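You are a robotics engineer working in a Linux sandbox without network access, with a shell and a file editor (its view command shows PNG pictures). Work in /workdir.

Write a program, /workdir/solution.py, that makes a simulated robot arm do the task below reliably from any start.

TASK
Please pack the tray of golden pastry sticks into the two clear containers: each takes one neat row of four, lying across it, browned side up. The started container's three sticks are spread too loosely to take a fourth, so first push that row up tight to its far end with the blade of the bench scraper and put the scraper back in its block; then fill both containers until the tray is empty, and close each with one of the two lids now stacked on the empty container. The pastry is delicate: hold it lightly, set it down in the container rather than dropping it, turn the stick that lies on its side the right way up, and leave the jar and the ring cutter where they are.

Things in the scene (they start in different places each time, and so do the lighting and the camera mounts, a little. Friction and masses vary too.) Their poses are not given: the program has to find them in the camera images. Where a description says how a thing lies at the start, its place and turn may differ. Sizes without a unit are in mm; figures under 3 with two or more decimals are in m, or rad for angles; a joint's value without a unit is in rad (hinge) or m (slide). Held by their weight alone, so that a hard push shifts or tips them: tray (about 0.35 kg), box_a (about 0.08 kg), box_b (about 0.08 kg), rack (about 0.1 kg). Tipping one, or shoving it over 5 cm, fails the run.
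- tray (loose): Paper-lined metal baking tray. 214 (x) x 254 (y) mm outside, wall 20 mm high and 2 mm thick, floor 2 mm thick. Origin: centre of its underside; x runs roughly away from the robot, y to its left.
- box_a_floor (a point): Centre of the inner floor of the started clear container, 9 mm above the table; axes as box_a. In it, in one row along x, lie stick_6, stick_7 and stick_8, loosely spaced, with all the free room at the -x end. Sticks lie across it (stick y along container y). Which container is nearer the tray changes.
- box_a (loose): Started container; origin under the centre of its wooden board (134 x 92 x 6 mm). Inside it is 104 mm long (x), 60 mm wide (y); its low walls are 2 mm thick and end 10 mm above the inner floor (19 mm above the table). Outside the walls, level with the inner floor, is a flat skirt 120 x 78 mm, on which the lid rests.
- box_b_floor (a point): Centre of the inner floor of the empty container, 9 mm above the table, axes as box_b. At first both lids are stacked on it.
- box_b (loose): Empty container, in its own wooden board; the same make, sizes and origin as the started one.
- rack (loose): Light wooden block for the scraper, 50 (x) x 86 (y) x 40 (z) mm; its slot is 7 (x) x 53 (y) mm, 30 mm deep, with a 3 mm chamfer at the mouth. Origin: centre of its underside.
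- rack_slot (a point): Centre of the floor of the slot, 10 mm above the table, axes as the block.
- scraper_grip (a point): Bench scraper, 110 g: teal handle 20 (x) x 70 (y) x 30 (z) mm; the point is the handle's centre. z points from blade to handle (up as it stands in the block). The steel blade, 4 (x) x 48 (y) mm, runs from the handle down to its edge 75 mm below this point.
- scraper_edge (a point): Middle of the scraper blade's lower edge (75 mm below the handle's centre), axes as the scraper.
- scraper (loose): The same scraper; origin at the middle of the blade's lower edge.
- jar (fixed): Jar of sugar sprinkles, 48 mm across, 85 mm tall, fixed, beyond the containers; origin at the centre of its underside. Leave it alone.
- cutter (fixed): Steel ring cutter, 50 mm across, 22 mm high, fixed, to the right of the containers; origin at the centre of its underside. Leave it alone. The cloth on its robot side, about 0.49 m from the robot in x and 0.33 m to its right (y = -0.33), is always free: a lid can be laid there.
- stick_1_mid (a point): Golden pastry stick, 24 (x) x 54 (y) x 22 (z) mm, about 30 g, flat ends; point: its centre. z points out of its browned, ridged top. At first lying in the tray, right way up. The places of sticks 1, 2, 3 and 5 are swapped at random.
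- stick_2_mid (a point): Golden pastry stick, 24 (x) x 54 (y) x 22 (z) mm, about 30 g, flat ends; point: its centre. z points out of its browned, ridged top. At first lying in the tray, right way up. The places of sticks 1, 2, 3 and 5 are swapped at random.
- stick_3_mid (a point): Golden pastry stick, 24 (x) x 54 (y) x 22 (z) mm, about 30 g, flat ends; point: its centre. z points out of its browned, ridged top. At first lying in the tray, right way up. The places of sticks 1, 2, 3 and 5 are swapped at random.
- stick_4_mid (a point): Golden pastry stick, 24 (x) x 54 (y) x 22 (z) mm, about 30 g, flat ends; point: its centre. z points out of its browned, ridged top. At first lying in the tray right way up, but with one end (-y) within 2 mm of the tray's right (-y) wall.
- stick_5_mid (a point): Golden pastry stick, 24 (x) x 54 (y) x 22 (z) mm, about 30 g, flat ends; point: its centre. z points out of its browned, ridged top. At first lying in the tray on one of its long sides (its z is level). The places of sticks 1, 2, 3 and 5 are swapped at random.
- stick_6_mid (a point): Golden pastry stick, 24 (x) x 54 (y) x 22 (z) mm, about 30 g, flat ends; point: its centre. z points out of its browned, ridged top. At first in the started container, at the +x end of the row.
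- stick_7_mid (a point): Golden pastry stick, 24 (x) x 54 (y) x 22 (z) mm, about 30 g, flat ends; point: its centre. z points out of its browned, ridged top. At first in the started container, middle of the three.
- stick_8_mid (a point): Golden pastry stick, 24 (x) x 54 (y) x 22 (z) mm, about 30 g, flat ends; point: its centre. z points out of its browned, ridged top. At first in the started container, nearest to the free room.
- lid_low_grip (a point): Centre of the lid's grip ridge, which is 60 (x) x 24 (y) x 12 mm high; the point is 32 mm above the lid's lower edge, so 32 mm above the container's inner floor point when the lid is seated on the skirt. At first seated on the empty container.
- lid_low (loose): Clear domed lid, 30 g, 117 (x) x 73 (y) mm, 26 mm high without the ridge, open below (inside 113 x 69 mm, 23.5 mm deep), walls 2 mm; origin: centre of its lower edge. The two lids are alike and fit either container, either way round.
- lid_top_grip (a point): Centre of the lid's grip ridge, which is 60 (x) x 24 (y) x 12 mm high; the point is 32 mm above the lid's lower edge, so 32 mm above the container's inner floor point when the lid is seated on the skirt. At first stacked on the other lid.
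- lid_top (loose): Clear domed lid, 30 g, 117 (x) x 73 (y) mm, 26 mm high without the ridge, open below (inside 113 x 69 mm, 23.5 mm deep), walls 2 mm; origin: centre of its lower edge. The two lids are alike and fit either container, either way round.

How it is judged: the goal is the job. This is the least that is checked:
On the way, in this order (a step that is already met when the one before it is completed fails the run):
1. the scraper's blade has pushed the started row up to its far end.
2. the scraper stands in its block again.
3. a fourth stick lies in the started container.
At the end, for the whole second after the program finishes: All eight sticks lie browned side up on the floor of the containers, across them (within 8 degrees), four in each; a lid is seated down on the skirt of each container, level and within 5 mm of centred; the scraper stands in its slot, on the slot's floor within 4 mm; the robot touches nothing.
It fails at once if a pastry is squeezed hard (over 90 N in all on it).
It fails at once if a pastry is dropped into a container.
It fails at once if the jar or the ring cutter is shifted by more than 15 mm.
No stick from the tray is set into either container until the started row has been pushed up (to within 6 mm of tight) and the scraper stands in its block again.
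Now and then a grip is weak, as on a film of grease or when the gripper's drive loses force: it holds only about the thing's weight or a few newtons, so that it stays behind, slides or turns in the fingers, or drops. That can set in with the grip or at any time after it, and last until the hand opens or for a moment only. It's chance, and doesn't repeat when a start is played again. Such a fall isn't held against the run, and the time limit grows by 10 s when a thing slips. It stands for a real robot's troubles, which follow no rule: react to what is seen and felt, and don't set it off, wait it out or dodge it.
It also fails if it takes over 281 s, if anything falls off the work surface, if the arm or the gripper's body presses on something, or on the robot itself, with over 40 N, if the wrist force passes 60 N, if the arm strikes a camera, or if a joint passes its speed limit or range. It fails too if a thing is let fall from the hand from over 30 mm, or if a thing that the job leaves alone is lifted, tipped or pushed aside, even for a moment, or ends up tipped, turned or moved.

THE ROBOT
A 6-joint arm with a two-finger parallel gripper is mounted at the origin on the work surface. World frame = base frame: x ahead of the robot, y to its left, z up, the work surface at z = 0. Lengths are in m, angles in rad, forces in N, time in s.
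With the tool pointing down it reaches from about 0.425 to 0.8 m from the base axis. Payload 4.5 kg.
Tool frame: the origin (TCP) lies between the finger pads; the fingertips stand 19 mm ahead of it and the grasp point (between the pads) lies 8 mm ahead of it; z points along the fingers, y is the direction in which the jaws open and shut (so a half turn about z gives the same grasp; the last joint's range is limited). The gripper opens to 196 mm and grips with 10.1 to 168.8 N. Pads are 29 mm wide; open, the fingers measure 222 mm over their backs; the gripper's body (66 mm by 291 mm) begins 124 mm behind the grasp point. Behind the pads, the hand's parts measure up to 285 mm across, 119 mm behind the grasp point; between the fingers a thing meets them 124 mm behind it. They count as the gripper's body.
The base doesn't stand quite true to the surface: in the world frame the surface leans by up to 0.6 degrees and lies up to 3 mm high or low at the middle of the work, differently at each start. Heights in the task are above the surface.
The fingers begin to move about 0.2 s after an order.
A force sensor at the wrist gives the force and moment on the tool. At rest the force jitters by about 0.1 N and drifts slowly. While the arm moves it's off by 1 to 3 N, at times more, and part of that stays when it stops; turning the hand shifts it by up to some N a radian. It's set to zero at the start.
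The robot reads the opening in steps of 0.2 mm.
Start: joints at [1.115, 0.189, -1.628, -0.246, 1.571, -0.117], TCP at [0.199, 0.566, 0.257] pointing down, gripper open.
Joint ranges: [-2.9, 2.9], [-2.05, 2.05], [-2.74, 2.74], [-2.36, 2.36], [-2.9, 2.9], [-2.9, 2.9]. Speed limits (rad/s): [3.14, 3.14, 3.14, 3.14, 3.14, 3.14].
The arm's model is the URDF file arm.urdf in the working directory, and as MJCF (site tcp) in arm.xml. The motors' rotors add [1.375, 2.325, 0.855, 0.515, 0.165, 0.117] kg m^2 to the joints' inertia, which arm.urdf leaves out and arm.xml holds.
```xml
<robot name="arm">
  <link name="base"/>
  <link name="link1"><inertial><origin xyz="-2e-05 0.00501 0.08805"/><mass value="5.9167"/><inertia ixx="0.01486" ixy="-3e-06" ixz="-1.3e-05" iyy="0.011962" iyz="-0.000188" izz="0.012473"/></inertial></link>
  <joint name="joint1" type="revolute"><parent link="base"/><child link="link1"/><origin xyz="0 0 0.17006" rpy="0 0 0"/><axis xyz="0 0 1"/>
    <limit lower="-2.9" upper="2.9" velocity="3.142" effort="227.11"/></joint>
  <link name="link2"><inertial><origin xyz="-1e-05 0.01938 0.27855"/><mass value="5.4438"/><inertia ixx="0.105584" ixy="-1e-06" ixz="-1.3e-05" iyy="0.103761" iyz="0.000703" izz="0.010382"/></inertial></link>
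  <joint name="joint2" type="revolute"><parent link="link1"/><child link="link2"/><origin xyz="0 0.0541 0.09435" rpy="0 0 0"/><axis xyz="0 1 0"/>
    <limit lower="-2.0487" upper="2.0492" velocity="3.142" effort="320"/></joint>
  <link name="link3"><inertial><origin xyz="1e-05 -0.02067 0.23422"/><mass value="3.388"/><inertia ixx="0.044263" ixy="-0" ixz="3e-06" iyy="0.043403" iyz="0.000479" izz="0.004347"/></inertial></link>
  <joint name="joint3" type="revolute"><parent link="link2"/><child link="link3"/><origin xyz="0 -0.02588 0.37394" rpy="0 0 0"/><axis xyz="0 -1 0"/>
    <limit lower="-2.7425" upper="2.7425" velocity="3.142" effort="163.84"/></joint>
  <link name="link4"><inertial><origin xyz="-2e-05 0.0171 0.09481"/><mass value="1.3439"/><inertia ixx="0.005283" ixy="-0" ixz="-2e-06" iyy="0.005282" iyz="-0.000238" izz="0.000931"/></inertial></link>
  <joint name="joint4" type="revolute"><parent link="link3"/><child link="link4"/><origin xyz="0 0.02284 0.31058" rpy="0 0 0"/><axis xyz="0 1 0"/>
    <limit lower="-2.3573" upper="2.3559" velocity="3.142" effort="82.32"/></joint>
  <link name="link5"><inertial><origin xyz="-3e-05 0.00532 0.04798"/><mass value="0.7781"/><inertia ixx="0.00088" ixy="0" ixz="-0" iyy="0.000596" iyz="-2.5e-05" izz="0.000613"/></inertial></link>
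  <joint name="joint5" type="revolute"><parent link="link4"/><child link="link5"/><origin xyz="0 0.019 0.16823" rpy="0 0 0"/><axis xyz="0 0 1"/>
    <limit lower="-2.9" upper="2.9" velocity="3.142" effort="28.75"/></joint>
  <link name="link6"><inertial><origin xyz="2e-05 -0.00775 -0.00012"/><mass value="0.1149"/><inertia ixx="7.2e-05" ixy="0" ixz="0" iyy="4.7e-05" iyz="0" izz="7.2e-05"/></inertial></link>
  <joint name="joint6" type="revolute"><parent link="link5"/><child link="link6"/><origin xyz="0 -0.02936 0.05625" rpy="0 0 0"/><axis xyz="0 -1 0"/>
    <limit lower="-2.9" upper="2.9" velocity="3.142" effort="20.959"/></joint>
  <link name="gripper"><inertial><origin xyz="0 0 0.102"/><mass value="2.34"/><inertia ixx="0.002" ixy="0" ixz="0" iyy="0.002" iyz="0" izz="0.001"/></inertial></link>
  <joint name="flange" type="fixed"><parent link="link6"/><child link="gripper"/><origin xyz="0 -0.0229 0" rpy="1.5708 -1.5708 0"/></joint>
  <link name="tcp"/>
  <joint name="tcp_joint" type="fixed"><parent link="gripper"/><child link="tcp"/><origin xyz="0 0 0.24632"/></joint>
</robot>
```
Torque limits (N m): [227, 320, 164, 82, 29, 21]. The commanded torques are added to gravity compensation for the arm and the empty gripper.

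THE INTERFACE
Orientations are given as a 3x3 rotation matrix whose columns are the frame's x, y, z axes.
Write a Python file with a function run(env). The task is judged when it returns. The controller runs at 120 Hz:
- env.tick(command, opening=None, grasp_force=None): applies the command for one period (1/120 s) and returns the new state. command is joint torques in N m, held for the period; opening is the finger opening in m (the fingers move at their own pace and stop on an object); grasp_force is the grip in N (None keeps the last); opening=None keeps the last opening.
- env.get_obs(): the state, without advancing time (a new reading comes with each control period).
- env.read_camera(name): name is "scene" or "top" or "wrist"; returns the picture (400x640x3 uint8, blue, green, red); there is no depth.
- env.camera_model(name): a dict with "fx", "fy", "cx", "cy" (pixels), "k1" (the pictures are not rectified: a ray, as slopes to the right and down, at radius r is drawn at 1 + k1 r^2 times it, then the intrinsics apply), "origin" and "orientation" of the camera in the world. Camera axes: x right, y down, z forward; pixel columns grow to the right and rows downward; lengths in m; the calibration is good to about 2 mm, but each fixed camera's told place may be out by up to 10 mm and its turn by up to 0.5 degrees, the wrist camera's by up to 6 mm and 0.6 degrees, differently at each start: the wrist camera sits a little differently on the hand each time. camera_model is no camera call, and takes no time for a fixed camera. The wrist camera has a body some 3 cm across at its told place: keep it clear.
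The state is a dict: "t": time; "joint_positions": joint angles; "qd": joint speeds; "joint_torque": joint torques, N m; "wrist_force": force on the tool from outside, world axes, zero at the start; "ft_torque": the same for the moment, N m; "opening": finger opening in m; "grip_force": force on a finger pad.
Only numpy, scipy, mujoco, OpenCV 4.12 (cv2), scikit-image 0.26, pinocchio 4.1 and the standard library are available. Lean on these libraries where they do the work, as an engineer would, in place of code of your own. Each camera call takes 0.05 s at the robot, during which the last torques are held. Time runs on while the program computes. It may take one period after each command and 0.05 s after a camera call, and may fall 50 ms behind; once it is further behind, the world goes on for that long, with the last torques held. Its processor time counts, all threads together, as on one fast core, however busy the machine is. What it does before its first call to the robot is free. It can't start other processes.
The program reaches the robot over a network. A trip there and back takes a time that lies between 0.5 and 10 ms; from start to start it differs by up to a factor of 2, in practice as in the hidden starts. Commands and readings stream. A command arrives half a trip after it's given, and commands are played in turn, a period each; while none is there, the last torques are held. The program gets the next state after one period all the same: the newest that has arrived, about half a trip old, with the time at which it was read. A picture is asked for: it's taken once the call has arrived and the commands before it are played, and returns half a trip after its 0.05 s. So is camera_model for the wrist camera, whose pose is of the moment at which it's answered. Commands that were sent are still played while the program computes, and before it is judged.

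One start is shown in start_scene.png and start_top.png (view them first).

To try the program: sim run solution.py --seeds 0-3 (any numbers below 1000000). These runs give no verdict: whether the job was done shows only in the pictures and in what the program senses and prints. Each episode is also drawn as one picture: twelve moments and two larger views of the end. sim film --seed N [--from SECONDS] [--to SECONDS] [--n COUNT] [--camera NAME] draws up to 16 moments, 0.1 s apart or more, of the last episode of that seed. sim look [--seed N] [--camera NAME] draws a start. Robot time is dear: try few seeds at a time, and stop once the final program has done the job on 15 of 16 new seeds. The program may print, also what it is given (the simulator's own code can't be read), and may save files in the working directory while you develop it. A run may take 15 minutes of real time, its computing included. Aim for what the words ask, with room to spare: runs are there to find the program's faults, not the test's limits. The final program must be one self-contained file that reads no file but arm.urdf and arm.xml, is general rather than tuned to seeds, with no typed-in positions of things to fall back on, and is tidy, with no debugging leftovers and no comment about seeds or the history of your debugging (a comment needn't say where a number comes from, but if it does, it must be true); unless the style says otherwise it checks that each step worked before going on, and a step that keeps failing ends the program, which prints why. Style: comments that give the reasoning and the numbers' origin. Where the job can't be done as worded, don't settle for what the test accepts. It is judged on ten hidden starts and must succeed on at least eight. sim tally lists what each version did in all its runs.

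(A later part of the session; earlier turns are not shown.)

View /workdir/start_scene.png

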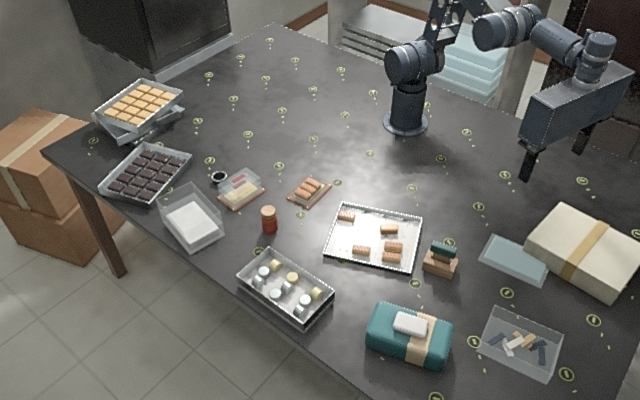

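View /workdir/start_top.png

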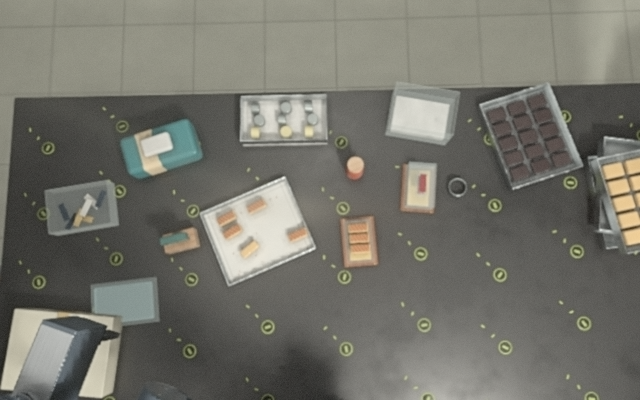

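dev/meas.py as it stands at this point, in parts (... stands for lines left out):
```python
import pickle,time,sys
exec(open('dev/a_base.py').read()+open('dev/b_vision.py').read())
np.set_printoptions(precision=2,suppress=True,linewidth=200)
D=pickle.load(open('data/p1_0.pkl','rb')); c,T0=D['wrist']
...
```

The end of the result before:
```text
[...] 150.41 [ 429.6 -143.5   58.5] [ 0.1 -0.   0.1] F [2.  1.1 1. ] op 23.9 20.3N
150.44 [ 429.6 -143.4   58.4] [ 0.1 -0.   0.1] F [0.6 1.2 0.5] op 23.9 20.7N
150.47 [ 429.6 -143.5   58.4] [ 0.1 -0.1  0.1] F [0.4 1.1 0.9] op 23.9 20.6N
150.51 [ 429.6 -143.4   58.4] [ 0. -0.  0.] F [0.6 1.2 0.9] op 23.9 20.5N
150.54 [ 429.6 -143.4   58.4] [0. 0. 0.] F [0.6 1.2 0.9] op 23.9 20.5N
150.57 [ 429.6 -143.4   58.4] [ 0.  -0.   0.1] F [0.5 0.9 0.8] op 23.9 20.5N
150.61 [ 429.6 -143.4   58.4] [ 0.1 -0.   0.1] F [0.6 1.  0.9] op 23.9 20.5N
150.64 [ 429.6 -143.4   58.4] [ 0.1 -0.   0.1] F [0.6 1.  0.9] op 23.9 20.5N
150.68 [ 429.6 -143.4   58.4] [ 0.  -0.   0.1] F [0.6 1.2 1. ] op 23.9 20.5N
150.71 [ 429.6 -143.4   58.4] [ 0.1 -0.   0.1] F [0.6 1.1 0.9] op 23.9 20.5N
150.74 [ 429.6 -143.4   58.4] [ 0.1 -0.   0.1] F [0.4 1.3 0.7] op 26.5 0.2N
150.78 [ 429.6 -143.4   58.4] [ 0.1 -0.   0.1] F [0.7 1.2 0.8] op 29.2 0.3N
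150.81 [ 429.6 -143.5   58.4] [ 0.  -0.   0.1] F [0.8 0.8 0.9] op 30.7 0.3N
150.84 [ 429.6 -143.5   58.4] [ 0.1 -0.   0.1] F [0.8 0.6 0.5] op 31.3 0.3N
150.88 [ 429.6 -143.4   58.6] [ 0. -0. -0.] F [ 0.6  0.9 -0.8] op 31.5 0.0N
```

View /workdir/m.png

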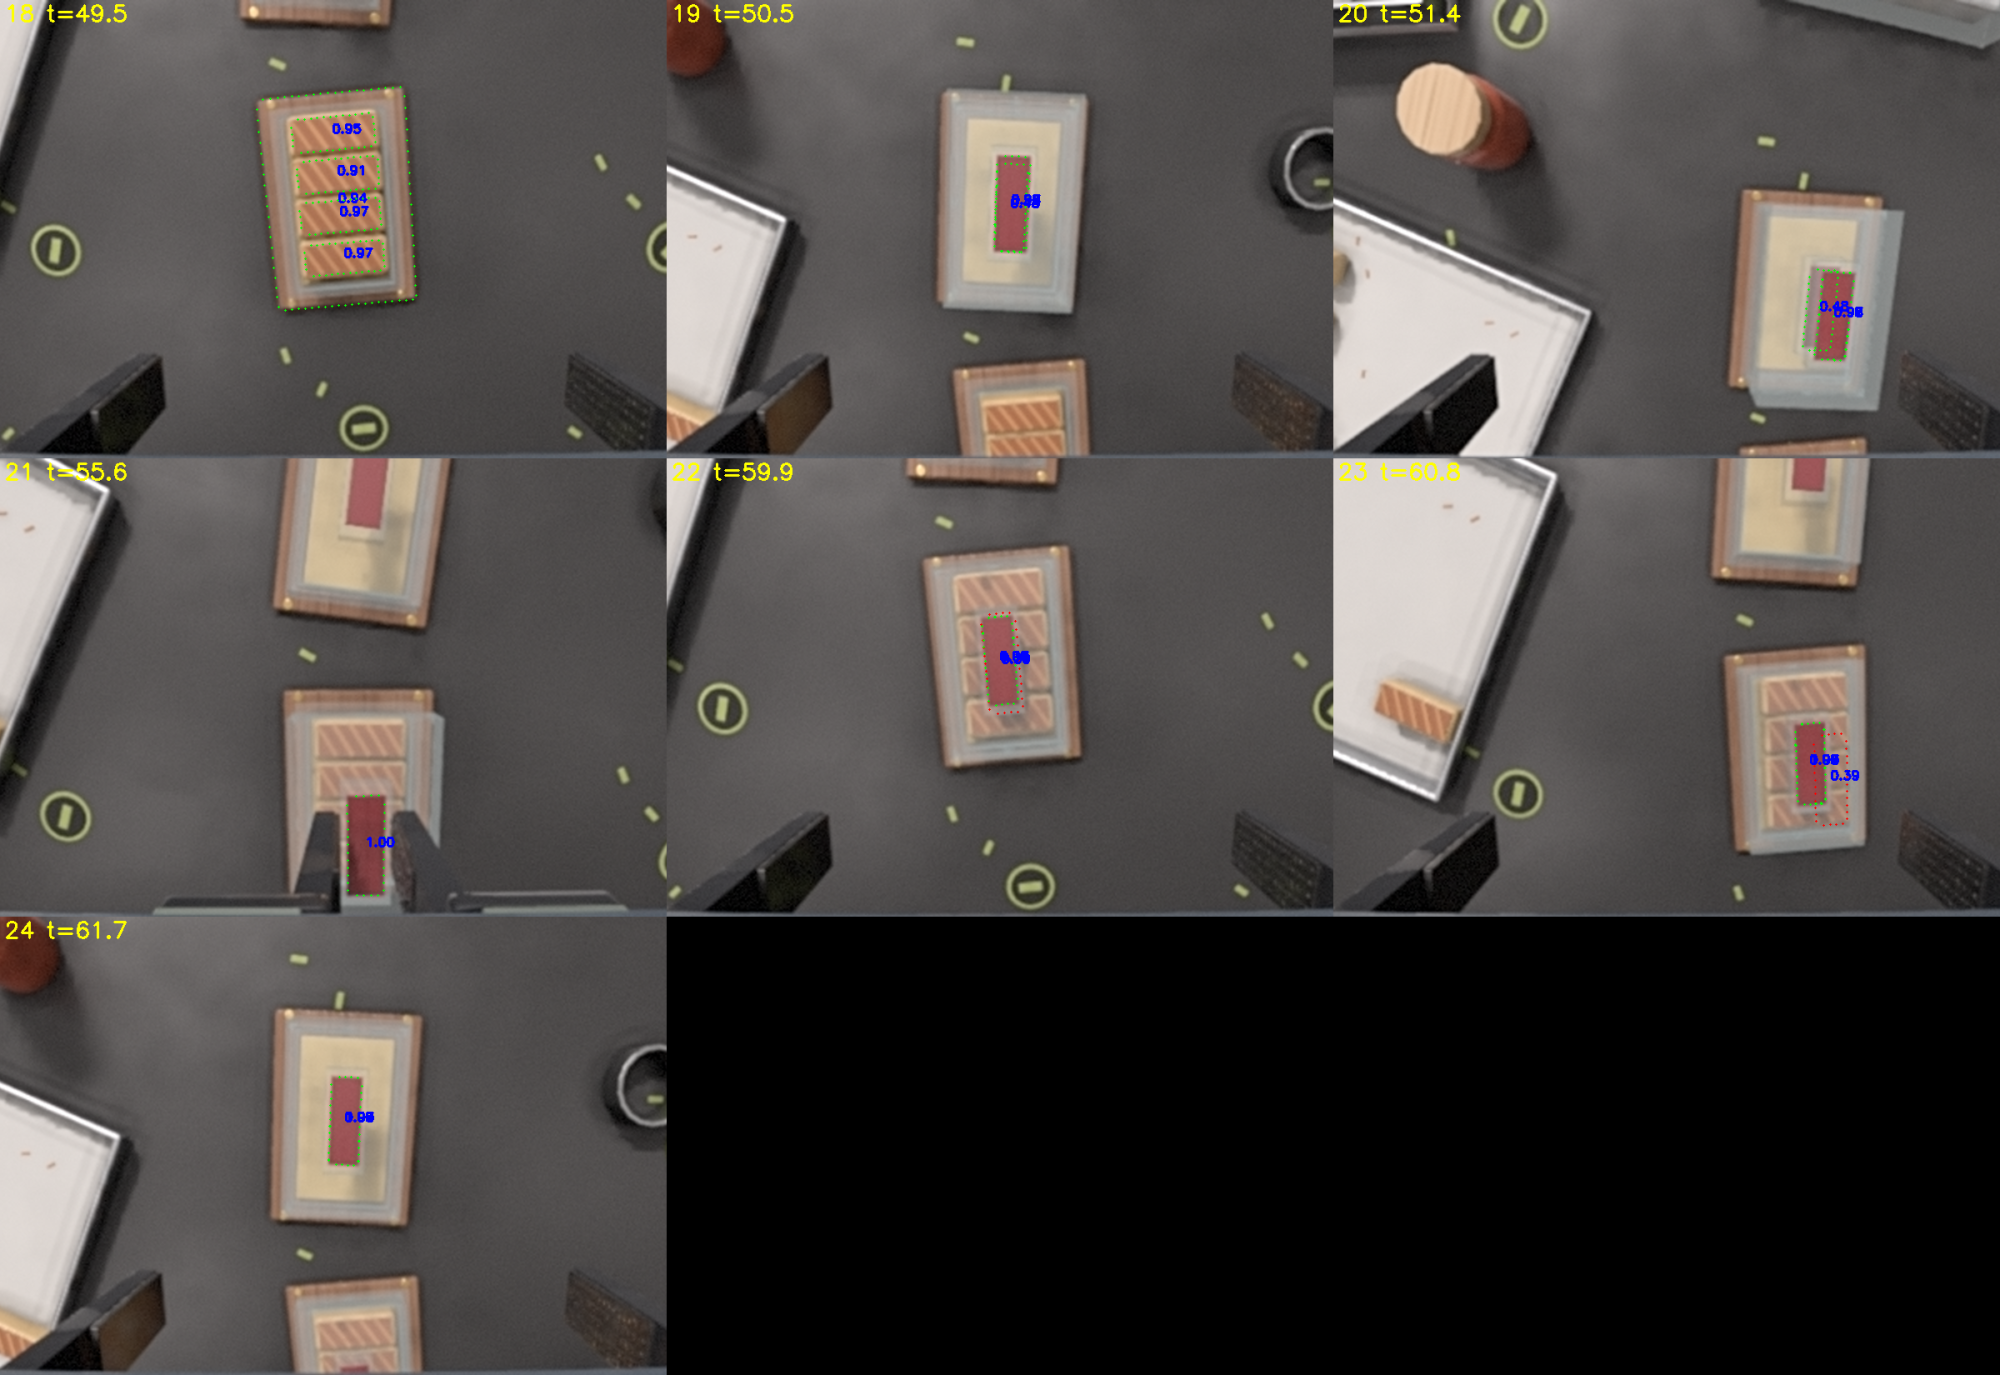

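```bash
cd /workdir; python3 - <<'EOF'
import sys; sys.path.insert(0,'dev')
from ed import *
a=open('dev/a_base.py').read()
a=sub(a,'''                self.halt()
                return height
''','''                self.halt()
                self.rise(height + 0.3 * MM)  # unload, so that the opening fingers drag nothing
                return height
''')
open('dev/a_base.py','w').write(a)
c=open('dev/c_task.py').read()
c=between(c,"    def lower(self, thing)","    def let_go(",'''    def lower(self, thing, beyond=5 * MM):
        """Lower the held thing towards a pose until it is borne; returns how far short it stops."""
        height = self.tool_for(thing)[2, 3]
        return self.arm.touch_down(height - beyond) - height

    def set_down(self, thing, allowed):
        """Lower the held thing into its place; if it stops too short, something is in the way.

        In a greasy grip it slides up the pads unfelt. So the hand goes on for only 1.8 mm: more
        than the error in height, less than the fingertips' clearance over wall or dome.
        """
        short = self.lower(thing, 1.8 * MM)
        if short > allowed:
            raise Retry("it met something %.1f mm too high" % (short / MM))

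''')
c=sub(c,'''        """Points on everything that stands on the table near the work."""
''','''        """Points on everything that stands on the table near the work."""
        self.arm.idle()  # all planning starts here
''')
c=sub(c,'''        arm = self.arm
        arm.idle()
''','''        arm = self.arm
''')
c=sub(c,'''        self.arm.idle()
        points = self.obstacles(stick)''','''        points = self.obstacles(stick)''')
c=sub(c,'''        self.arm.idle()
        spot = next''','''        spot = next''')
open('dev/c_task.py','w').write(c)
w=open('dev/wrap.py').read()
w=sub(w,'''    t0=S.Arm.touch_down
    def td(s,low,*a,**k):
        h=t0(s,low,*a,**k); R['ev'].append('%.1f touch %s'%(s.obs['t'],None if h is None else round((h-low)*1000-5,2))); return h
    S.Arm.touch_down=td''','''    t0=S.Packer.lower
    def td(s,*a,**k):
        h=t0(s,*a,**k); R['ev'].append('%.1f touch %.1f'%(s.arm.obs['t'],h*1000)); return h
    S.Packer.lower=td''')
open('dev/wrap.py','w').write(w)
EOF
sh dev/build.sh; cat dev/c_task.py
```

```bash
cd /workdir; for s in $(seq 28 87); do p=$(sim look --seed $s --camera top | awk '{print $2}'); cp $p data/top_$s.png; done; cat > dev/rough.py <<'EOF'
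import sys,pickle,time; sys.path.insert(0,'.')
from solution import *; import solution as S
D=pickle.load(open('data/p1_0.pkl','rb')); lens=D['top'][1]; out=[]; sc={}
b0=S.best
def best(f,n):
    sc.setdefault(n,[]).append((f[0][1] if f else 0,f[1][1] if len(f)>1 else 0)); return b0(f,n)
S.best=best
for i in range(28,88):
    im=cv2.imread(f'data/top_{i}.png'); v=View(im,lens,Packer.told_pose(lens))
    try: L=rough_layout(v)
    except Retry as e: print(i,e); L=[]
    for p,s in zip(L,[TRAY,HANDLE,LABEL,BOARD,JAR,CUTTER*1.3]):
        cv2.polylines(im,[v.project(apply(p,corners(s*(1,1,0))[[0,2,6,4]])).round().astype(np.int32)],True,(255,0,255),1)
    out.append(im[135:315,125:525])
for n,s in sc.items(): s=np.array(s); print(n,'min best',np.sort(s[:,0])[:3].round(2),'min margin',np.sort(s[:,0]-s[:,1])[:3].round(2),28+np.argmin(s[:,0]-s[:,1]))
cv2.imwrite('m.png',np.vstack([np.hstack(out[i:i+5]) for i in range(0,60,5)]))
EOF
python3 dev/rough.py
```

View /workdir/m.png

```text

def turns(limit, step, about=0.0):
    """Yaws to search: within +-limit degrees of a direction."""
    return about + np.radians(np.arange(-limit, limit + step / 2, step))


def best(found, name):
    if not found:
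        raise Retry("the %s is not to be seen" % name)
    return found[0][0]


def refine(view, channel, pose, size, name, least=0.45, **options):
    pose, quality = fit([view], channel, pose, size, **options)
    if quality < least:
        raise Retry("the %s's outline does not fit (%.0f %%)" % (name, 100 * quality))
    return pose


def triangulate(views, channel, pose, size, heights):
    """Pose and quality of a thing of unknown height that was found in the first of the views.

    From two views the height is good to 1 mm, but the lean only to several degrees.
    """
    eye = views[0].camera[:3, 3]
    trials = []
    for z in heights:
        place = eye + (pose[:3, 3] - eye) * (eye[2] - z) / (eye[2] - pose[2, 3])
        trials.append(fit(views, channel, frame(place, yaw_of(pose)), size, LEVEL, (5, 3, 2)))
    return fit(views, channel, max(trials, key=lambda trial: trial[1])[0], size, FREE, (4, 3, 2, 2))


def lean_of(pose):
    return np.arccos(min(abs(pose[2, 2]), 1.0))


@dataclass(eq=False)
class Stick:
    """A stick as it lies: the pose of its upper face's centre (y along it, z out of that face)."""

    face: np.ndarray
    kind: str  # which face is up: "crust" or "dough"

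    @property
    def patch(self):
        """The channel and the size that its upper face is fitted with."""
        return ("brown", CRUST) if self.kind == "crust" else ("warm", DOUGH)

    @property
    def size(self):
        """A stick with a plain face up is taken to lie on its side."""
        return STICK if self.kind == "crust" else STICK[::-1]

    @property
    def doubt(self):
        """How well its height is known: a plain face may be 22 or 24 mm up, and has no border."""
        return (2.5 if self.kind == "crust" else 5) * MM

    @property
    def centre(self):
        return self.face @ shift(z=-self.size[2] / 2)


def find_sticks(view, centre, extent, floor, yaws=turns(90, 7.5), kinds=("crust", "dough")):
    """All sticks lying flat on a floor of the given height, within +-extent of a place."""
    sticks = []
    for kind in kinds:
        model = Stick(np.eye(4), kind)
        channel, size = model.patch
        for pose, _ in search(view, kind, size, (*centre, floor + model.size[2]), extent, yaws):
            pose, quality = fit([view], channel, pose, size)
            if quality > 0.55 and all(apart(pose, other.face) > 18 * MM for other in sticks):
                sticks.append(Stick(frame(pose[:3, 3], fold(yaw_of(pose))), kind))
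    return sticks


def resting_scraper(place, yaw, floor):
    """The handle's pose when it and the blade's edge both lie on a level floor."""
    lean = np.arctan2((HANDLE[0] - BLADE[0]) / 2, BLADE[2] - HANDLE[2] / 2)
    height = (HANDLE[0] * np.cos(lean) + HANDLE[2] * np.sin(lean)) / 2
    return frame((*place, floor + height), yaw, lean - np.pi / 2)


def locate_scraper(views, rough):
    """Pose of a fallen scraper's handle, with the side that is more upwards as its +x."""
    lying, quality = triangulate(views, "teal", rough, HANDLE_SEEN[::-1], np.arange(10, 90, 10) * MM)
    if quality < 0.4:
        raise Retry("the fallen scraper's outline does not fit")
    # The handle shows its long axis well, but only the blade shows its roll about that axis.
    along, across = np.linspace(-0.07, -0.025, 12), np.linspace(-0.02, 0.02, 12)
    border = np.array([(0, side * BLADE[1] / 2, z) for side in (-1, 1) for z in along]
                      + [(0, y, -BLADE[2]) for y in across])
    outward = np.repeat([(0, -2 * MM, 0), (0, 2 * MM, 0), (0, 0, -2 * MM)], 12, axis=0)

    def blade_contrast(pose):
        """Steel can look darker or brighter than what it lies on, so any edge counts."""
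        steps = [np.subtract(*(view.sample(view.bright, view.project(apply(pose, border + d)))
                               for d in (outward, -outward))) for view in views]
        return np.minimum(np.abs(steps), 25).mean()

    rolls = [lying @ frame((0, 0, 0), 0, angle) for angle in np.radians(np.arange(0, 360, 3))]
    possible = [pose for pose in rolls if -3 * MM < (pose @ shift(z=-BLADE[2]))[2, 3] < pose[2, 3] + 0.04]
    pose = max(possible, key=blade_contrast)
    pose, _ = fit(views, "teal", pose, HANDLE_SEEN, (3 * MM, 3 * MM, 3 * MM, 0, 0, 0), (3, 2))
    pose = pose @ frame((0, 0, 0), np.pi * (pose[2, 0] < 0))
    # The rounded outline gives the lean to some 5 degrees only; on a floor it is known exactly.
    resting = resting_scraper(pose[:2, 3], np.arctan2(-pose[0, 1], pose[1, 1]), TRAY_FLOOR / 2)
    if abs((pose - resting)[2, 3]) < 3.5 * MM and lean_of(relative(resting, pose)) < np.radians(12):
        return resting
    return pose


def rough_layout(view):
    """The things' poses in the top picture, good to the 25 mm of that camera's told pose."""
    def find(name, kind, size, z, yaws, rim, accept, band=1.0):
        # The ring that the arm can reach, ahead of it; the jar stands a little beyond.
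        found = search(view, kind, size, (0.62, 0.0, z), (0.26, 0.6), yaws, 3 * MM, rim, 0.1, band)
        return best([item for item in found if accept(item[0])], name)

    def in_reach(pose):
        return np.hypot(*pose[:2, 3]) < 0.8

    def off_tray(pose):
        return box_distance(relative(tray, pose)[:2, 3], 0, TRAY[:2]) > 10 * MM

    tray = find("tray", "tray", TRAY, TRAY[2], turns(45, 3), 12 * MM, in_reach)
    handle = find("scraper", "handle", HANDLE, 0.095, turns(45, 7.5), 9 * MM, in_reach)
    lids = find("lid", "label", LABEL, BOX_FLOOR + LID[2] + LID_HEIGHT, turns(30, 7.5), 6 * MM,
                in_reach)
    box = find("started container", "warm", BOARD, BOARD[2], turns(30, 5), 9 * MM,
               lambda p: in_reach(p) and off_tray(p) and min(apart(p, lids), apart(p, handle)) > 0.08)
    jar = find("jar", "warm", JAR, JAR[2] * 0.8, [0.0], 12 * MM,
               lambda p: off_tray(p) and min(apart(p, q) for q in (lids, handle, box)) > 0.085)
    cutter = find("cutter", "cutter", CUTTER + 8 * MM, CUTTER[2] / 2, [0.0], 9 * MM,
                  lambda p: p[1, 3] < min(lids[1, 3], box[1, 3]) + 0.08 and np.hypot(*p[:2, 3]) < 0.86
                  and min(apart(p, lids), apart(p, box)) > 0.07, band=14 * MM)
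    return tray, handle, lids, box, jar, cutter


# -------------------------------------------------------------------------------------- task

@dataclass(eq=False)
class Container:
    floor: np.ndarray  # pose of the inner floor's centre; the row is built from the +x end
    row: list  # the sticks that lie in their places, from the +x end

    def row_end(self):
        """Where the free room begins, along the container."""
        if not self.row:
            return BOX_INSIDE[0] / 2
        last = relative(self.floor, self.row[-1].centre)
        return apply(last, corners(STICK))[:, 0].min()

    def neat(self):
        """Whether the row lies across the container; the task allows 8 degrees."""
        return all(abs(yaw_of(relative(self.floor, s.face))) < np.radians(6) for s in self.row)

    def full(self):
        return len(self.row) == 4 and self.neat()

    def slack(self):
        """How far the row's last stick is from where it would lie if the row were tight."""
        if not self.row:
            return 0.0
        tight = BOX_INSIDE[0] / 2 - (len(self.row) - 0.5) * STICK[0]
        return tight - relative(self.floor, self.row[-1].face)[0, 3]


@dataclass
class Load:
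    """What the hand holds: its reference pose in the tool's frame, and the room it needs."""

    offset: np.ndarray
    radius: float
    hang: float  # how far it reaches below the TCP


class Packer:
    LOOK = 0.13  # TCP height for pictures: the fingertips clear the scraper, the tallest thing
    OVERVIEW = 0.18  # high enough for the whole tray to be in the picture
    SLANT = 0.075  # from this TCP height up, a slanted hand's body passes above the scraper
    STICK_FORCE = 12.0  # near the gripper's least; 24 N in all against the 90 N limit
    LID_FORCE, SCRAPER_FORCE = 20.0, 45.0
    # The pads are 5 mm wider than a stick. Held 3 mm off centre they stay off its neighbour, and
    # reaching 9.5 mm down its ends they stay 2.5 mm above the container's wall.
    PACKING_GRIP = hand((-3 * MM, 0, TIP - 9.5 * MM))

    def __init__(self, env):
        self.env, self.arm = env, Arm(env)
        self.load = None
        self.loose = []  # sticks in the tray
        self.setbacks = 0  # since the last step that went through
        self.arm.wait(0.1)
        self.arm.idle()
        self.lens = env.camera_model("wrist")
        self.mount = relative(self.arm.measured, self.told_pose(self.lens))

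    @staticmethod
    def told_pose(lens):
        pose = shift(*lens["origin"])
        pose[:3, :3] = lens["orientation"]
        return pose

    @property
    def wary(self):
        """After a mishap things may have moved or may lie aslant, and get a closer look."""
        return self.setbacks > 0

    def say(self, text):
        print("%5.1f s  %s" % (self.arm.obs["t"], text))

    def note(self, name, trouble):
        self.say("%s: %s" % (name, trouble))
        self.setbacks += 1
        if self.arm.held_width is None:
            self.load = None

    def back_off(self):
        """Up, away from whatever the hand or its load has met."""
        try:
            self.arm.rise(self.arm.pose[2, 3] + 15 * MM, 0.05)
        except Retry as trouble:
            self.note("backing off", trouble)

    def attempt(self, name, step, *args, tries=5):
        """Run a step, which starts from what it sees, until it goes through."""
        for _ in range(tries):
            try:
                step(*args)
                self.setbacks = 0
                return
            except Retry as trouble:
                self.note(name, trouble)
                self.back_off()
        raise Failed("%s went wrong %d times" % (name, tries))

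    # ---- looking

    def picture(self):
        self.arm.wait(0.15)
        self.arm.idle()
        image = self.env.read_camera("wrist")
        self.arm.idle()
        tool = self.arm.measured
        return View(image, self.lens, tool @ self.mount, tool, self.arm.obs["opening"])

    def look_from(self, place, height=LOOK, yaw=0.0, opening=0.13):
        """A picture with the camera straight above a place, where heights matter least."""
        xy = np.asarray(place[:2]) - apply(hand((0, 0, 0), yaw), self.mount[:3, 3])[:2]
        if self.setbacks > 1:  # glare can spoil a picture, but not from another place as well
            xy += 30 * MM * np.array([np.cos(2.4 * self.setbacks), np.sin(2.4 * self.setbacks)])
        radius = np.clip(np.hypot(*xy), 0.35, 0.78)
        # Close to the base the hand has to be higher, or the elbow would fold too far.
        goal = hand((*xy * radius / np.hypot(*xy), max(height, 0.53 - radius)), yaw)
        self.cross(goal, None if self.load else opening)
        return self.picture()

    def look_aside(self, place, side):
        """A picture from about 100 mm beside the point above a place; side is 1 or -1."""
        step = np.array([0.06, -0.085 * np.sign(place[1])])
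        return self.look_from(np.asarray(place[:2]) + side * step, opening=OPEN)

    def look_twice(self, place):
        """From above and from the side, which gives heights."""
        return [self.look_from(place, opening=OPEN), self.look_aside(place, 1)]

    def settle(self, views, patch, pose, flat_heights, tolerance):
        """A thing at a height where it lies flat is level; else a third view measures its lean."""
        level = frame(pose[:3, 3], yaw_of(pose))
        if np.abs(np.asarray(flat_heights) - pose[2, 3]).min() < tolerance:
            return level, True
        views = views + [self.look_aside(pose[:2, 3], -1)]
        trials = [fit(views, patch[0], start, patch[1], FREE) for start in (level, pose)]
        return max(trials, key=lambda trial: trial[1])[0], False

    def survey(self):
        """Find everything, and calibrate the wrist camera and the table's plane on the way."""
        lens = self.env.camera_model("top")
        self.arm.idle()
        top = View(self.env.read_camera("top"), lens, self.told_pose(lens))
        tray, handle, lids, box, jar, cutter = rough_layout(top)
        self.tray, self.jar, self.cutter = tray, at_height(jar, JAR[2] / 2), cutter
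        self.rack, self.handle = at_height(handle, RACK[2] / 2), handle
        self.lids = [lids @ shift(z=-LID[2]), lids]
        self.started = Container(at_height(box, BOX_FLOOR), [])
        self.empty = Container(at_height(lids, BOX_FLOOR), [])
        self.calibrate((tray[:2, 3] + box[:2, 3] + lids[:2, 3]) / 3)
        self.attempt("finding the tray", self.survey_tray)
        # The top camera's error is nearly the same everywhere; the tray shows what it is.
        for pose in (self.jar, self.cutter, self.rack, self.handle, self.started.floor,
                     self.empty.floor, *self.lids):
            pose[:2, 3] += self.tray[:2, 3] - tray[:2, 3]

    def calibrate(self, middle):
        """Turning the hand shows the mount's sideways error; tilting it shows the rest."""
        x, y = np.clip(middle[0], 0.52, 0.58), middle[1]
        stations = [(0, 0.2, 0, 0), (-0.04, 0, 0, 0.4), (0, -0.12, 1.5, 0), (0, 0, 1.5, 0.45),
                    (0, -0.05, 0.7, -0.3), (0, 0, -1.4, 0.45), (0, 0.1, -1.4, 0),
                    (-0.05, -0.15, -0.7, 0.3), (-0.05, -0.1, 0, 0), (-0.05, 0.15, 0.7, 0.3)]
        views = []
        for dx, dy, yaw, tilt in stations:
            self.arm.move(hand((x + dx, y + dy, self.OVERVIEW), yaw, tilt), 0.35)
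            views.append(self.picture())
            if len(views) >= 7:  # the last three only serve when too few rings were seen
                mount, base, error = calibrate(views, self.mount)
                if error < 0.5 * MM:
                    break
        if error > 1.2 * MM:
            raise Failed("too few table marks were seen to calibrate the wrist camera")
        self.mount, self.arm.base = mount, base
        self.say("calibrated to %.2f mm" % (error / MM))

    def survey_tray(self):
        view = self.look_from(self.tray[:2, 3] + (0.02, 0), self.OVERVIEW, opening=OPEN)
        found = search(view, "rim", TRAY_TOP, (*self.tray[:2, 3], TRAY[2]), 30 * MM,
                       turns(5, 1, yaw_of(self.tray)), least=0.15, band=5 * MM)
        self.tray = refine(view, "bright", best(found, "tray"), TRAY_TOP, "tray", reaches=(3, 2))
        extent = np.abs(self.tray[:2, :2]) @ TRAY[:2] / 2
        self.loose = [stick for stick in find_sticks(view, self.tray[:2, 3], extent, TRAY_FLOOR)
                      if self.inside_tray(stick.face) > 9 * MM]

    def inside_tray(self, pose):
        return -box_distance(relative(self.tray, pose)[:2, 3], 0, TRAY[:2])

    def inspect(self, box):
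        """Measure a container, and the sticks that lie browned side up within its walls."""
< truncated lines 327-684 >
....started.row, self.empty.row):
            if stick in sticks:
                sticks.remove(stick)

    def free_spot(self, stick, kind, suits):
        """The nearest pose on the tray's floor, with a kind of face up, that suits the caller."""
        points = self.obstacles(stick)
        height = TRAY_FLOOR + Stick(stick.face, kind).size[2]
        spots = [at_height(self.tray @ shift(x * 0.02, y * 0.02), height)
                 for x in range(-3, 4) for y in range(-4, 5)]
        # 52 mm round a stick's centre is enough for an end grip, however the stick is turned.
        spots = [s for s in spots if np.linalg.norm(points[:, :2] - s[:2, 3], axis=1).min() > 0.052]
        for spot in sorted(spots, key=lambda s: apart(s, stick.face) + 1.5 * apart(s, self.tray)):
            for turn in sorted(np.arange(-6, 6) * np.pi / 6, key=abs):
                face = frame(spot[:3, 3], yaw_of(stick.face) + turn)
                if suits(face, points):
                    return face
        return None

    def lay_in_tray(self, face, kind):
        self.travel(self.tool_for(shift(z=12 * MM) @ face))
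        self.lower(face)  # the spot is bare, so whatever bears the stick is the floor
        self.let_go(12 * MM)
        self.loose.append(Stick(face, kind))

    def move_stick(self, stick, suits=lambda face, points: True):
        """Carry a stick, as it lies, to a free spot in the tray."""
        points = self.obstacles(stick)
        for margin in (2.5 * MM, 0.5 * MM):
            for grip, width, opening in self.grips(stick):
                if not self.fits(stick.face @ grip, opening, points, margin):
                    continue
                spot = self.free_spot(stick, stick.kind, lambda face, points: (
                    self.fits(face @ grip, width + 12 * MM, points) and suits(face, points)))
                if spot is not None:
                    self.take_stick(stick, stick.face @ grip, width, opening)
                    self.lay_in_tray(spot, stick.kind)
                    return True
        return False

    @staticmethod
    def slanted_grip(size, tilt, turn):
        """An end grip from 45 degrees, in the frame of the upper face.

        The fingertips stop 2.5 mm short of the stick's axis, which keeps their lower corner
        some 3 mm above the floor both before and after a quarter turn.
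        """
        return (shift(z=-size[2] / 2) @ hand((0, 0, 0), 0, tilt) @ frame((0, 0, 0), turn)
                @ shift(z=-TIP - 2.5 * MM))

    def crust_side(self, stick):
        """Turn the stick's frame so that its x points out of the crust, if that is on a side."""
        hues = []
        for sign in (1, -1):
            face = stick.face @ frame((0, 0, 0), np.pi * (sign < 0))
            view = self.look_from(apply(face, np.array([0.11, 0, 0])))
            side = face @ frame((stick.size[0] / 2, 0, -10 * MM), 0, np.pi / 2)
            hues.append((view.colour("hue", shell(side, (8 * MM, 40 * MM, 0), step=2 * MM)), face))
            if hues[-1][0] > 0.17:
                break
        stick.face = max(hues, key=lambda item: np.nan_to_num(item[0]))[1]

    def turn_stick(self, stick):
        """Roll a stick a quarter turn, crust upwards: grip it at +45 degrees, lay it at -45."""
        self.crust_side(stick)
        opening = STICK[1] + 14 * MM
        ways = [(self.slanted_grip(stick.size, np.pi / 4, turn),
                 self.slanted_grip(STICK, -np.pi / 4, turn)) for turn in (0, np.pi)]
        points = self.obstacles(stick)
        for before, after in ways:
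            if not self.fits(stick.face @ before, opening, points):
                continue
            spot = self.free_spot(stick, "crust",
                                  lambda face, points: self.fits(face @ after, opening, points))
            if spot is not None:
                self.take_stick(stick, stick.face @ before, STICK[1], opening)
                self.load.offset = np.linalg.inv(after)
                self.lay_in_tray(spot, "crust")
                return True

        # The wrist cannot slant every way everywhere: first lay the stick where it can.
        def can_roll(face, points):
            return any(all(self.fits(face @ grip, opening, points, 6 * MM) for grip in way)
                       for way in ways)

        return self.move_stick(stick, can_roll)

    def look_closely(self, stick):
        """Measure a stick from straight above; returns whether it lies flat on its floor."""
        channel, size = stick.patch
        if self.wary:
            views = self.look_twice(stick.face[:2, 3])
            face, quality = triangulate(views, channel, stick.face, size,
                                        stick.face[2, 3] + np.array([0, 10, 20]) * MM)
            if quality > 0.55:
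                face, flat = self.settle(views, stick.patch, face, [stick.face[2, 3]], stick.doubt)
                if not flat:
                    stick.face = face
                    return False
        else:
            views = [self.look_from(stick.face[:2, 3])]
        stick.face = refine(views[0], channel, stick.face, size, "stick")
        return True

    def find_stray(self, box):
        """Look for a stick that is neither flat in the tray nor in a row."""
        known = [stick.face for stick in self.loose + self.started.row + self.empty.row]
        places = [box.floor, self.tray]
        if self.arm.lost_at is not None:
            places = [self.arm.lost_at, *places, shift(x=-0.1) @ self.arm.lost_at]
        heights = np.arange(22, 90, 11) * MM  # from on the table to on the stacked lids
        for place in places:
            views, strays = self.look_twice(place[:2, 3]), []
            for kind in ("crust", "dough"):
                channel, size = Stick(place, kind).patch
                for pose, _ in search(views[0], kind, size, (*place[:2, 3], 0.028), (0.12, 0.15),
                                      turns(90, 7.5), 2 * MM, least=0.3):
                    if any(apart(pose, face) < 4 * MM for face in known):
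                        continue
                    face, quality = triangulate(views, channel, pose, size, heights)
                    # Boards and container floors have like colours, but lie lower than any stick.
                    if quality > 0.55 and face[2, 3] > 17 * MM and all(
                            np.linalg.norm((face - other)[:3, 3]) > 15 * MM for other in known):
                        strays.append((quality, Stick(face, kind)))
            if strays:
                stick = max(strays, key=lambda item: item[0])[1]
                views = self.look_twice(stick.face[:2, 3])
                face, _ = fit(views, stick.patch[0], stick.face, stick.patch[1], FREE)
                floors = np.array([0, TRAY_FLOOR, BOX_FLOOR])
                stick.face, _ = self.settle(views, stick.patch, face, floors + stick.size[2], 2 * MM)
                return stick
        raise Retry("a stick is missing and not to be found")

    def pack_stick(self, stick, box):
        self.take_stick(stick, stick.face @ self.PACKING_GRIP, STICK[1], STICK[1] + 12 * MM)

        # Go down 4 mm from the row, then close up to it just above the floor.
        def place(gap, lift):
            return box.floor @ shift(box.row_end() - gap - STICK[0] / 2, 0, STICK[2] + lift)

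        room = box.row_end() + BOX_INSIDE[0] / 2 - STICK[0]
        gap = min(4 * MM, room / 2)
        self.cross(self.tool_for(place(gap, 0)))
        creep = self.creep(CRUST, "held stick")
        if abs(creep) > 2.5 * MM:
            raise Retry("the stick has moved %.1f mm in the fingers" % (creep / MM))
        self.load.offset = self.load.offset @ shift(x=creep)
        self.arm.move(self.tool_for(place(gap, 28 * MM)), 0.1)
        self.arm.move(self.tool_for(place(gap, 3 * MM)), 0.03)
        self.arm.move(self.tool_for(place(min(gap, 0.7 * MM), 3 * MM)), 0.01)
        self.set_down(place(0, 0), 2.8 * MM)
        self.let_go()
        count = len(box.row)
        self.inspect(box)
        if len(box.row) != count + 1:
            raise Retry("the stick does not lie as it should")
        self.say("a stick is packed, %d in the row" % len(box.row))

    def put_back(self):
        """Lay a stick that is still in the hand back in the tray, to grip it afresh."""
        spot = self.free_spot(Stick(self.tray, "crust"), "crust", lambda face, points: self.fits(
            self.tool_for(face), self.arm.obs["opening"] + 12 * MM, points))
        if spot is None:
            raise Failed("there is no room in the tray for the stick in the hand")
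        self.lay_in_tray(spot, "crust")

    def fetch(self, stick):
        """Bring a stick that lies where it should not to the tray."""
        if not self.move_stick(stick):
            raise Retry("there is no room for the fingers at a stray stick")
        self.say("a stray stick is back in the tray")

    def advance(self, box):
        """Do the next thing that filling a container needs, as things now look."""
        if self.load is not None:
            self.put_back()
        if self.wary:  # a stick may have fallen into the container, or onto its wall
            self.inspect(box)
            if box.row and not self.look_closely(box.row[-1]):
                return self.fetch(box.row[-1])
        if box.full():
            return None
        self.survey_tray()
        if len(self.loose) + len(self.started.row) + len(self.empty.row) < 8:
            self.fetch(self.find_stray(box))
            return self.inspect(box)
        if not box.neat() or box.slack() > 4.5 * MM:  # of the 8 mm that a full row has spare
            return self.fetch(box.row[-1])
        room = {stick: self.clearance(stick.face @ self.PACKING_GRIP, STICK[1] + 12 * MM,
                                      self.obstacles(stick))
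                for stick in self.loose if stick.kind == "crust"}
        if room and max(room.values()) > 2.5 * MM:
            stick = max(room, key=room.get)
            if self.wary and not self.look_closely(stick):
                return self.fetch(stick)
            return self.pack_stick(stick, box)
        # Sticks that are hemmed in come before those that need turning, which takes more room.
        for stick in sorted(self.loose, key=lambda s: s.kind):
            if (self.wary or stick.kind == "dough") and not self.look_closely(stick):
                return self.fetch(stick)
            if self.move_stick(stick) if stick.kind == "crust" else self.turn_stick(stick):
                return self.say("a stick with its %s up is laid afresh" % stick.kind)
        raise Retry("no stick in the tray can be gripped")

    def fill(self, box):
        for _ in range(14):  # twice what the five sticks need
            self.attempt("filling", self.advance, box)
            if box.full():
                return
        raise Failed("the container does not get full")

    # ---- the lids

    def find_lid(self, index):
        """Measure a lid's label from two sides, since it may lie at any height."""
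        known, other = self.lids[index], self.lids[1 - index]
        if known is None:  # it slipped out of the fingers
            known = at_height(self.arm.lost_at, BOX_FLOOR + LID_HEIGHT)
        views = self.look_twice(known[:2, 3])
        found = search(views[0], "label", LABEL, known[:3, 3], 0.11, turns(90, 7.5), 2 * MM)
        for pose, _ in sorted(found, key=lambda item: apart(item[0], known)):
            pose, quality = triangulate(views, "brown", pose, LABEL, np.arange(38, 90, 12) * MM)
            if quality > 0.6 and np.linalg.norm((pose - other)[:3, 3]) > 14 * MM:
                floors = np.array([0, BOX_FLOOR, BOX_FLOOR + LID[2]])  # table, container, other lid
                pose, _ = self.settle(views, ("brown", LABEL), pose, floors + LID_HEIGHT, 2 * MM)
                self.lids[index] = pose @ frame((0, 0, 0), fold(yaw_of(pose)) - yaw_of(pose))
                return self.lids[index]
        raise Retry("the lid is not to be seen")

    def take_lid(self, index):
        label = self.find_lid(index)
        # The fingertips stop 2.5 mm above the lid's dome.
        self.approach(label @ hand((0, 0, TIP - RIDGE[2] + 2.5 * MM)), RIDGE[1] + 14 * MM)
        self.take(label, RIDGE[1], self.LID_FORCE, 70 * MM,
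                  TIP + LID[2] + 3 * MM + 70 * MM * np.sin(lean_of(label)))
        self.lift(15 * MM)
        self.lids[index] = None

    def lower_lid(self, index, goal, allowed):
        self.arm.move(self.tool_for(goal @ shift(z=27 * MM)), 0.1)
        self.arm.move(self.tool_for(goal @ shift(z=14 * MM)), 0.04)
        self.set_down(goal, allowed)
        self.lids[index] = goal
        self.let_go()

    def park_lid(self, index):
        """Lay a lid on the bare table. The suggested spot can be taken, so: as near as fits."""
        if self.load is None:
            self.take_lid(index)
        spot = next(self.bare_spots(LID[:2], LID_PARK), None)
        if spot is None:
            raise Failed("there is no bare spot for a lid")
        goal = shift(*spot, LID_HEIGHT)
        self.cross(self.tool_for(goal))
        self.lower_lid(index, goal, np.inf)

    def close(self, box, index):
        if self.wary:  # the lid may have shifted in the fingers, or be in the way: start afresh
            if self.load is not None or apart(self.find_lid(index), box.floor) < 0.1:
                self.park_lid(index)
            self.inspect(box)
            if not box.full():
                self.fill(box)
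        self.take_lid(index)
        goal = box.floor @ shift(z=LID_HEIGHT)
        self.cross(self.tool_for(goal))
        self.load.offset = self.load.offset @ shift(x=self.creep(LABEL, "held lid"))
        # A lid that stands on the container's wall instead of its skirt is 10 mm too high.
        self.lower_lid(index, goal, 5 * MM)
        error = relative(goal, self.find_lid(index))
        if np.hypot(*error[:2, 3]) > 4 * MM or abs(error[2, 3]) > 2.5 * MM:
            raise Retry("the lid is not seated")
        self.say("a lid is seated, %.1f mm off centre" % (np.hypot(*error[:2, 3]) / MM))

    # ---- the job

    def work(self):
        low, top = 0, 1
        self.survey()
        self.tighten_row()
        self.fill(self.started)
        # The empty container lies under both lids: one goes on the full one, the other waits.
        self.attempt("closing the started container", self.close, self.started, top)
        self.attempt("laying the second lid aside", self.park_lid, low)
        self.attempt("measuring the empty container", self.inspect, self.empty)
        self.fill(self.empty)
        self.attempt("closing the second container", self.close, self.empty, low)


def run(env):
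    packer = Packer(env)
    try:
        packer.work()
        packer.say("done")
    except (Failed, Retry) as reason:
        packer.say("stopped: %s" % reason)
    packer.arm.wait(0.2)
    packer.arm.idle()
```

```text
tray min best [0.51 0.53 0.54] min margin [0.23 0.25 0.25] 47
scraper min best [0.29 0.31 0.35] min margin [0.05 0.21 0.21] 32
lid min best [0.48 0.56 0.57] min margin [0.38 0.43 0.44] 39
started container min best [0.6  0.64 0.66] min margin [0.35 0.41 0.43] 57
jar min best [0.65 0.65 0.66] min margin [0.06 0.09 0.09] 64
cutter min best [0.33 0.36 0.39] min margin [0.09 0.09 0.11] 82
```

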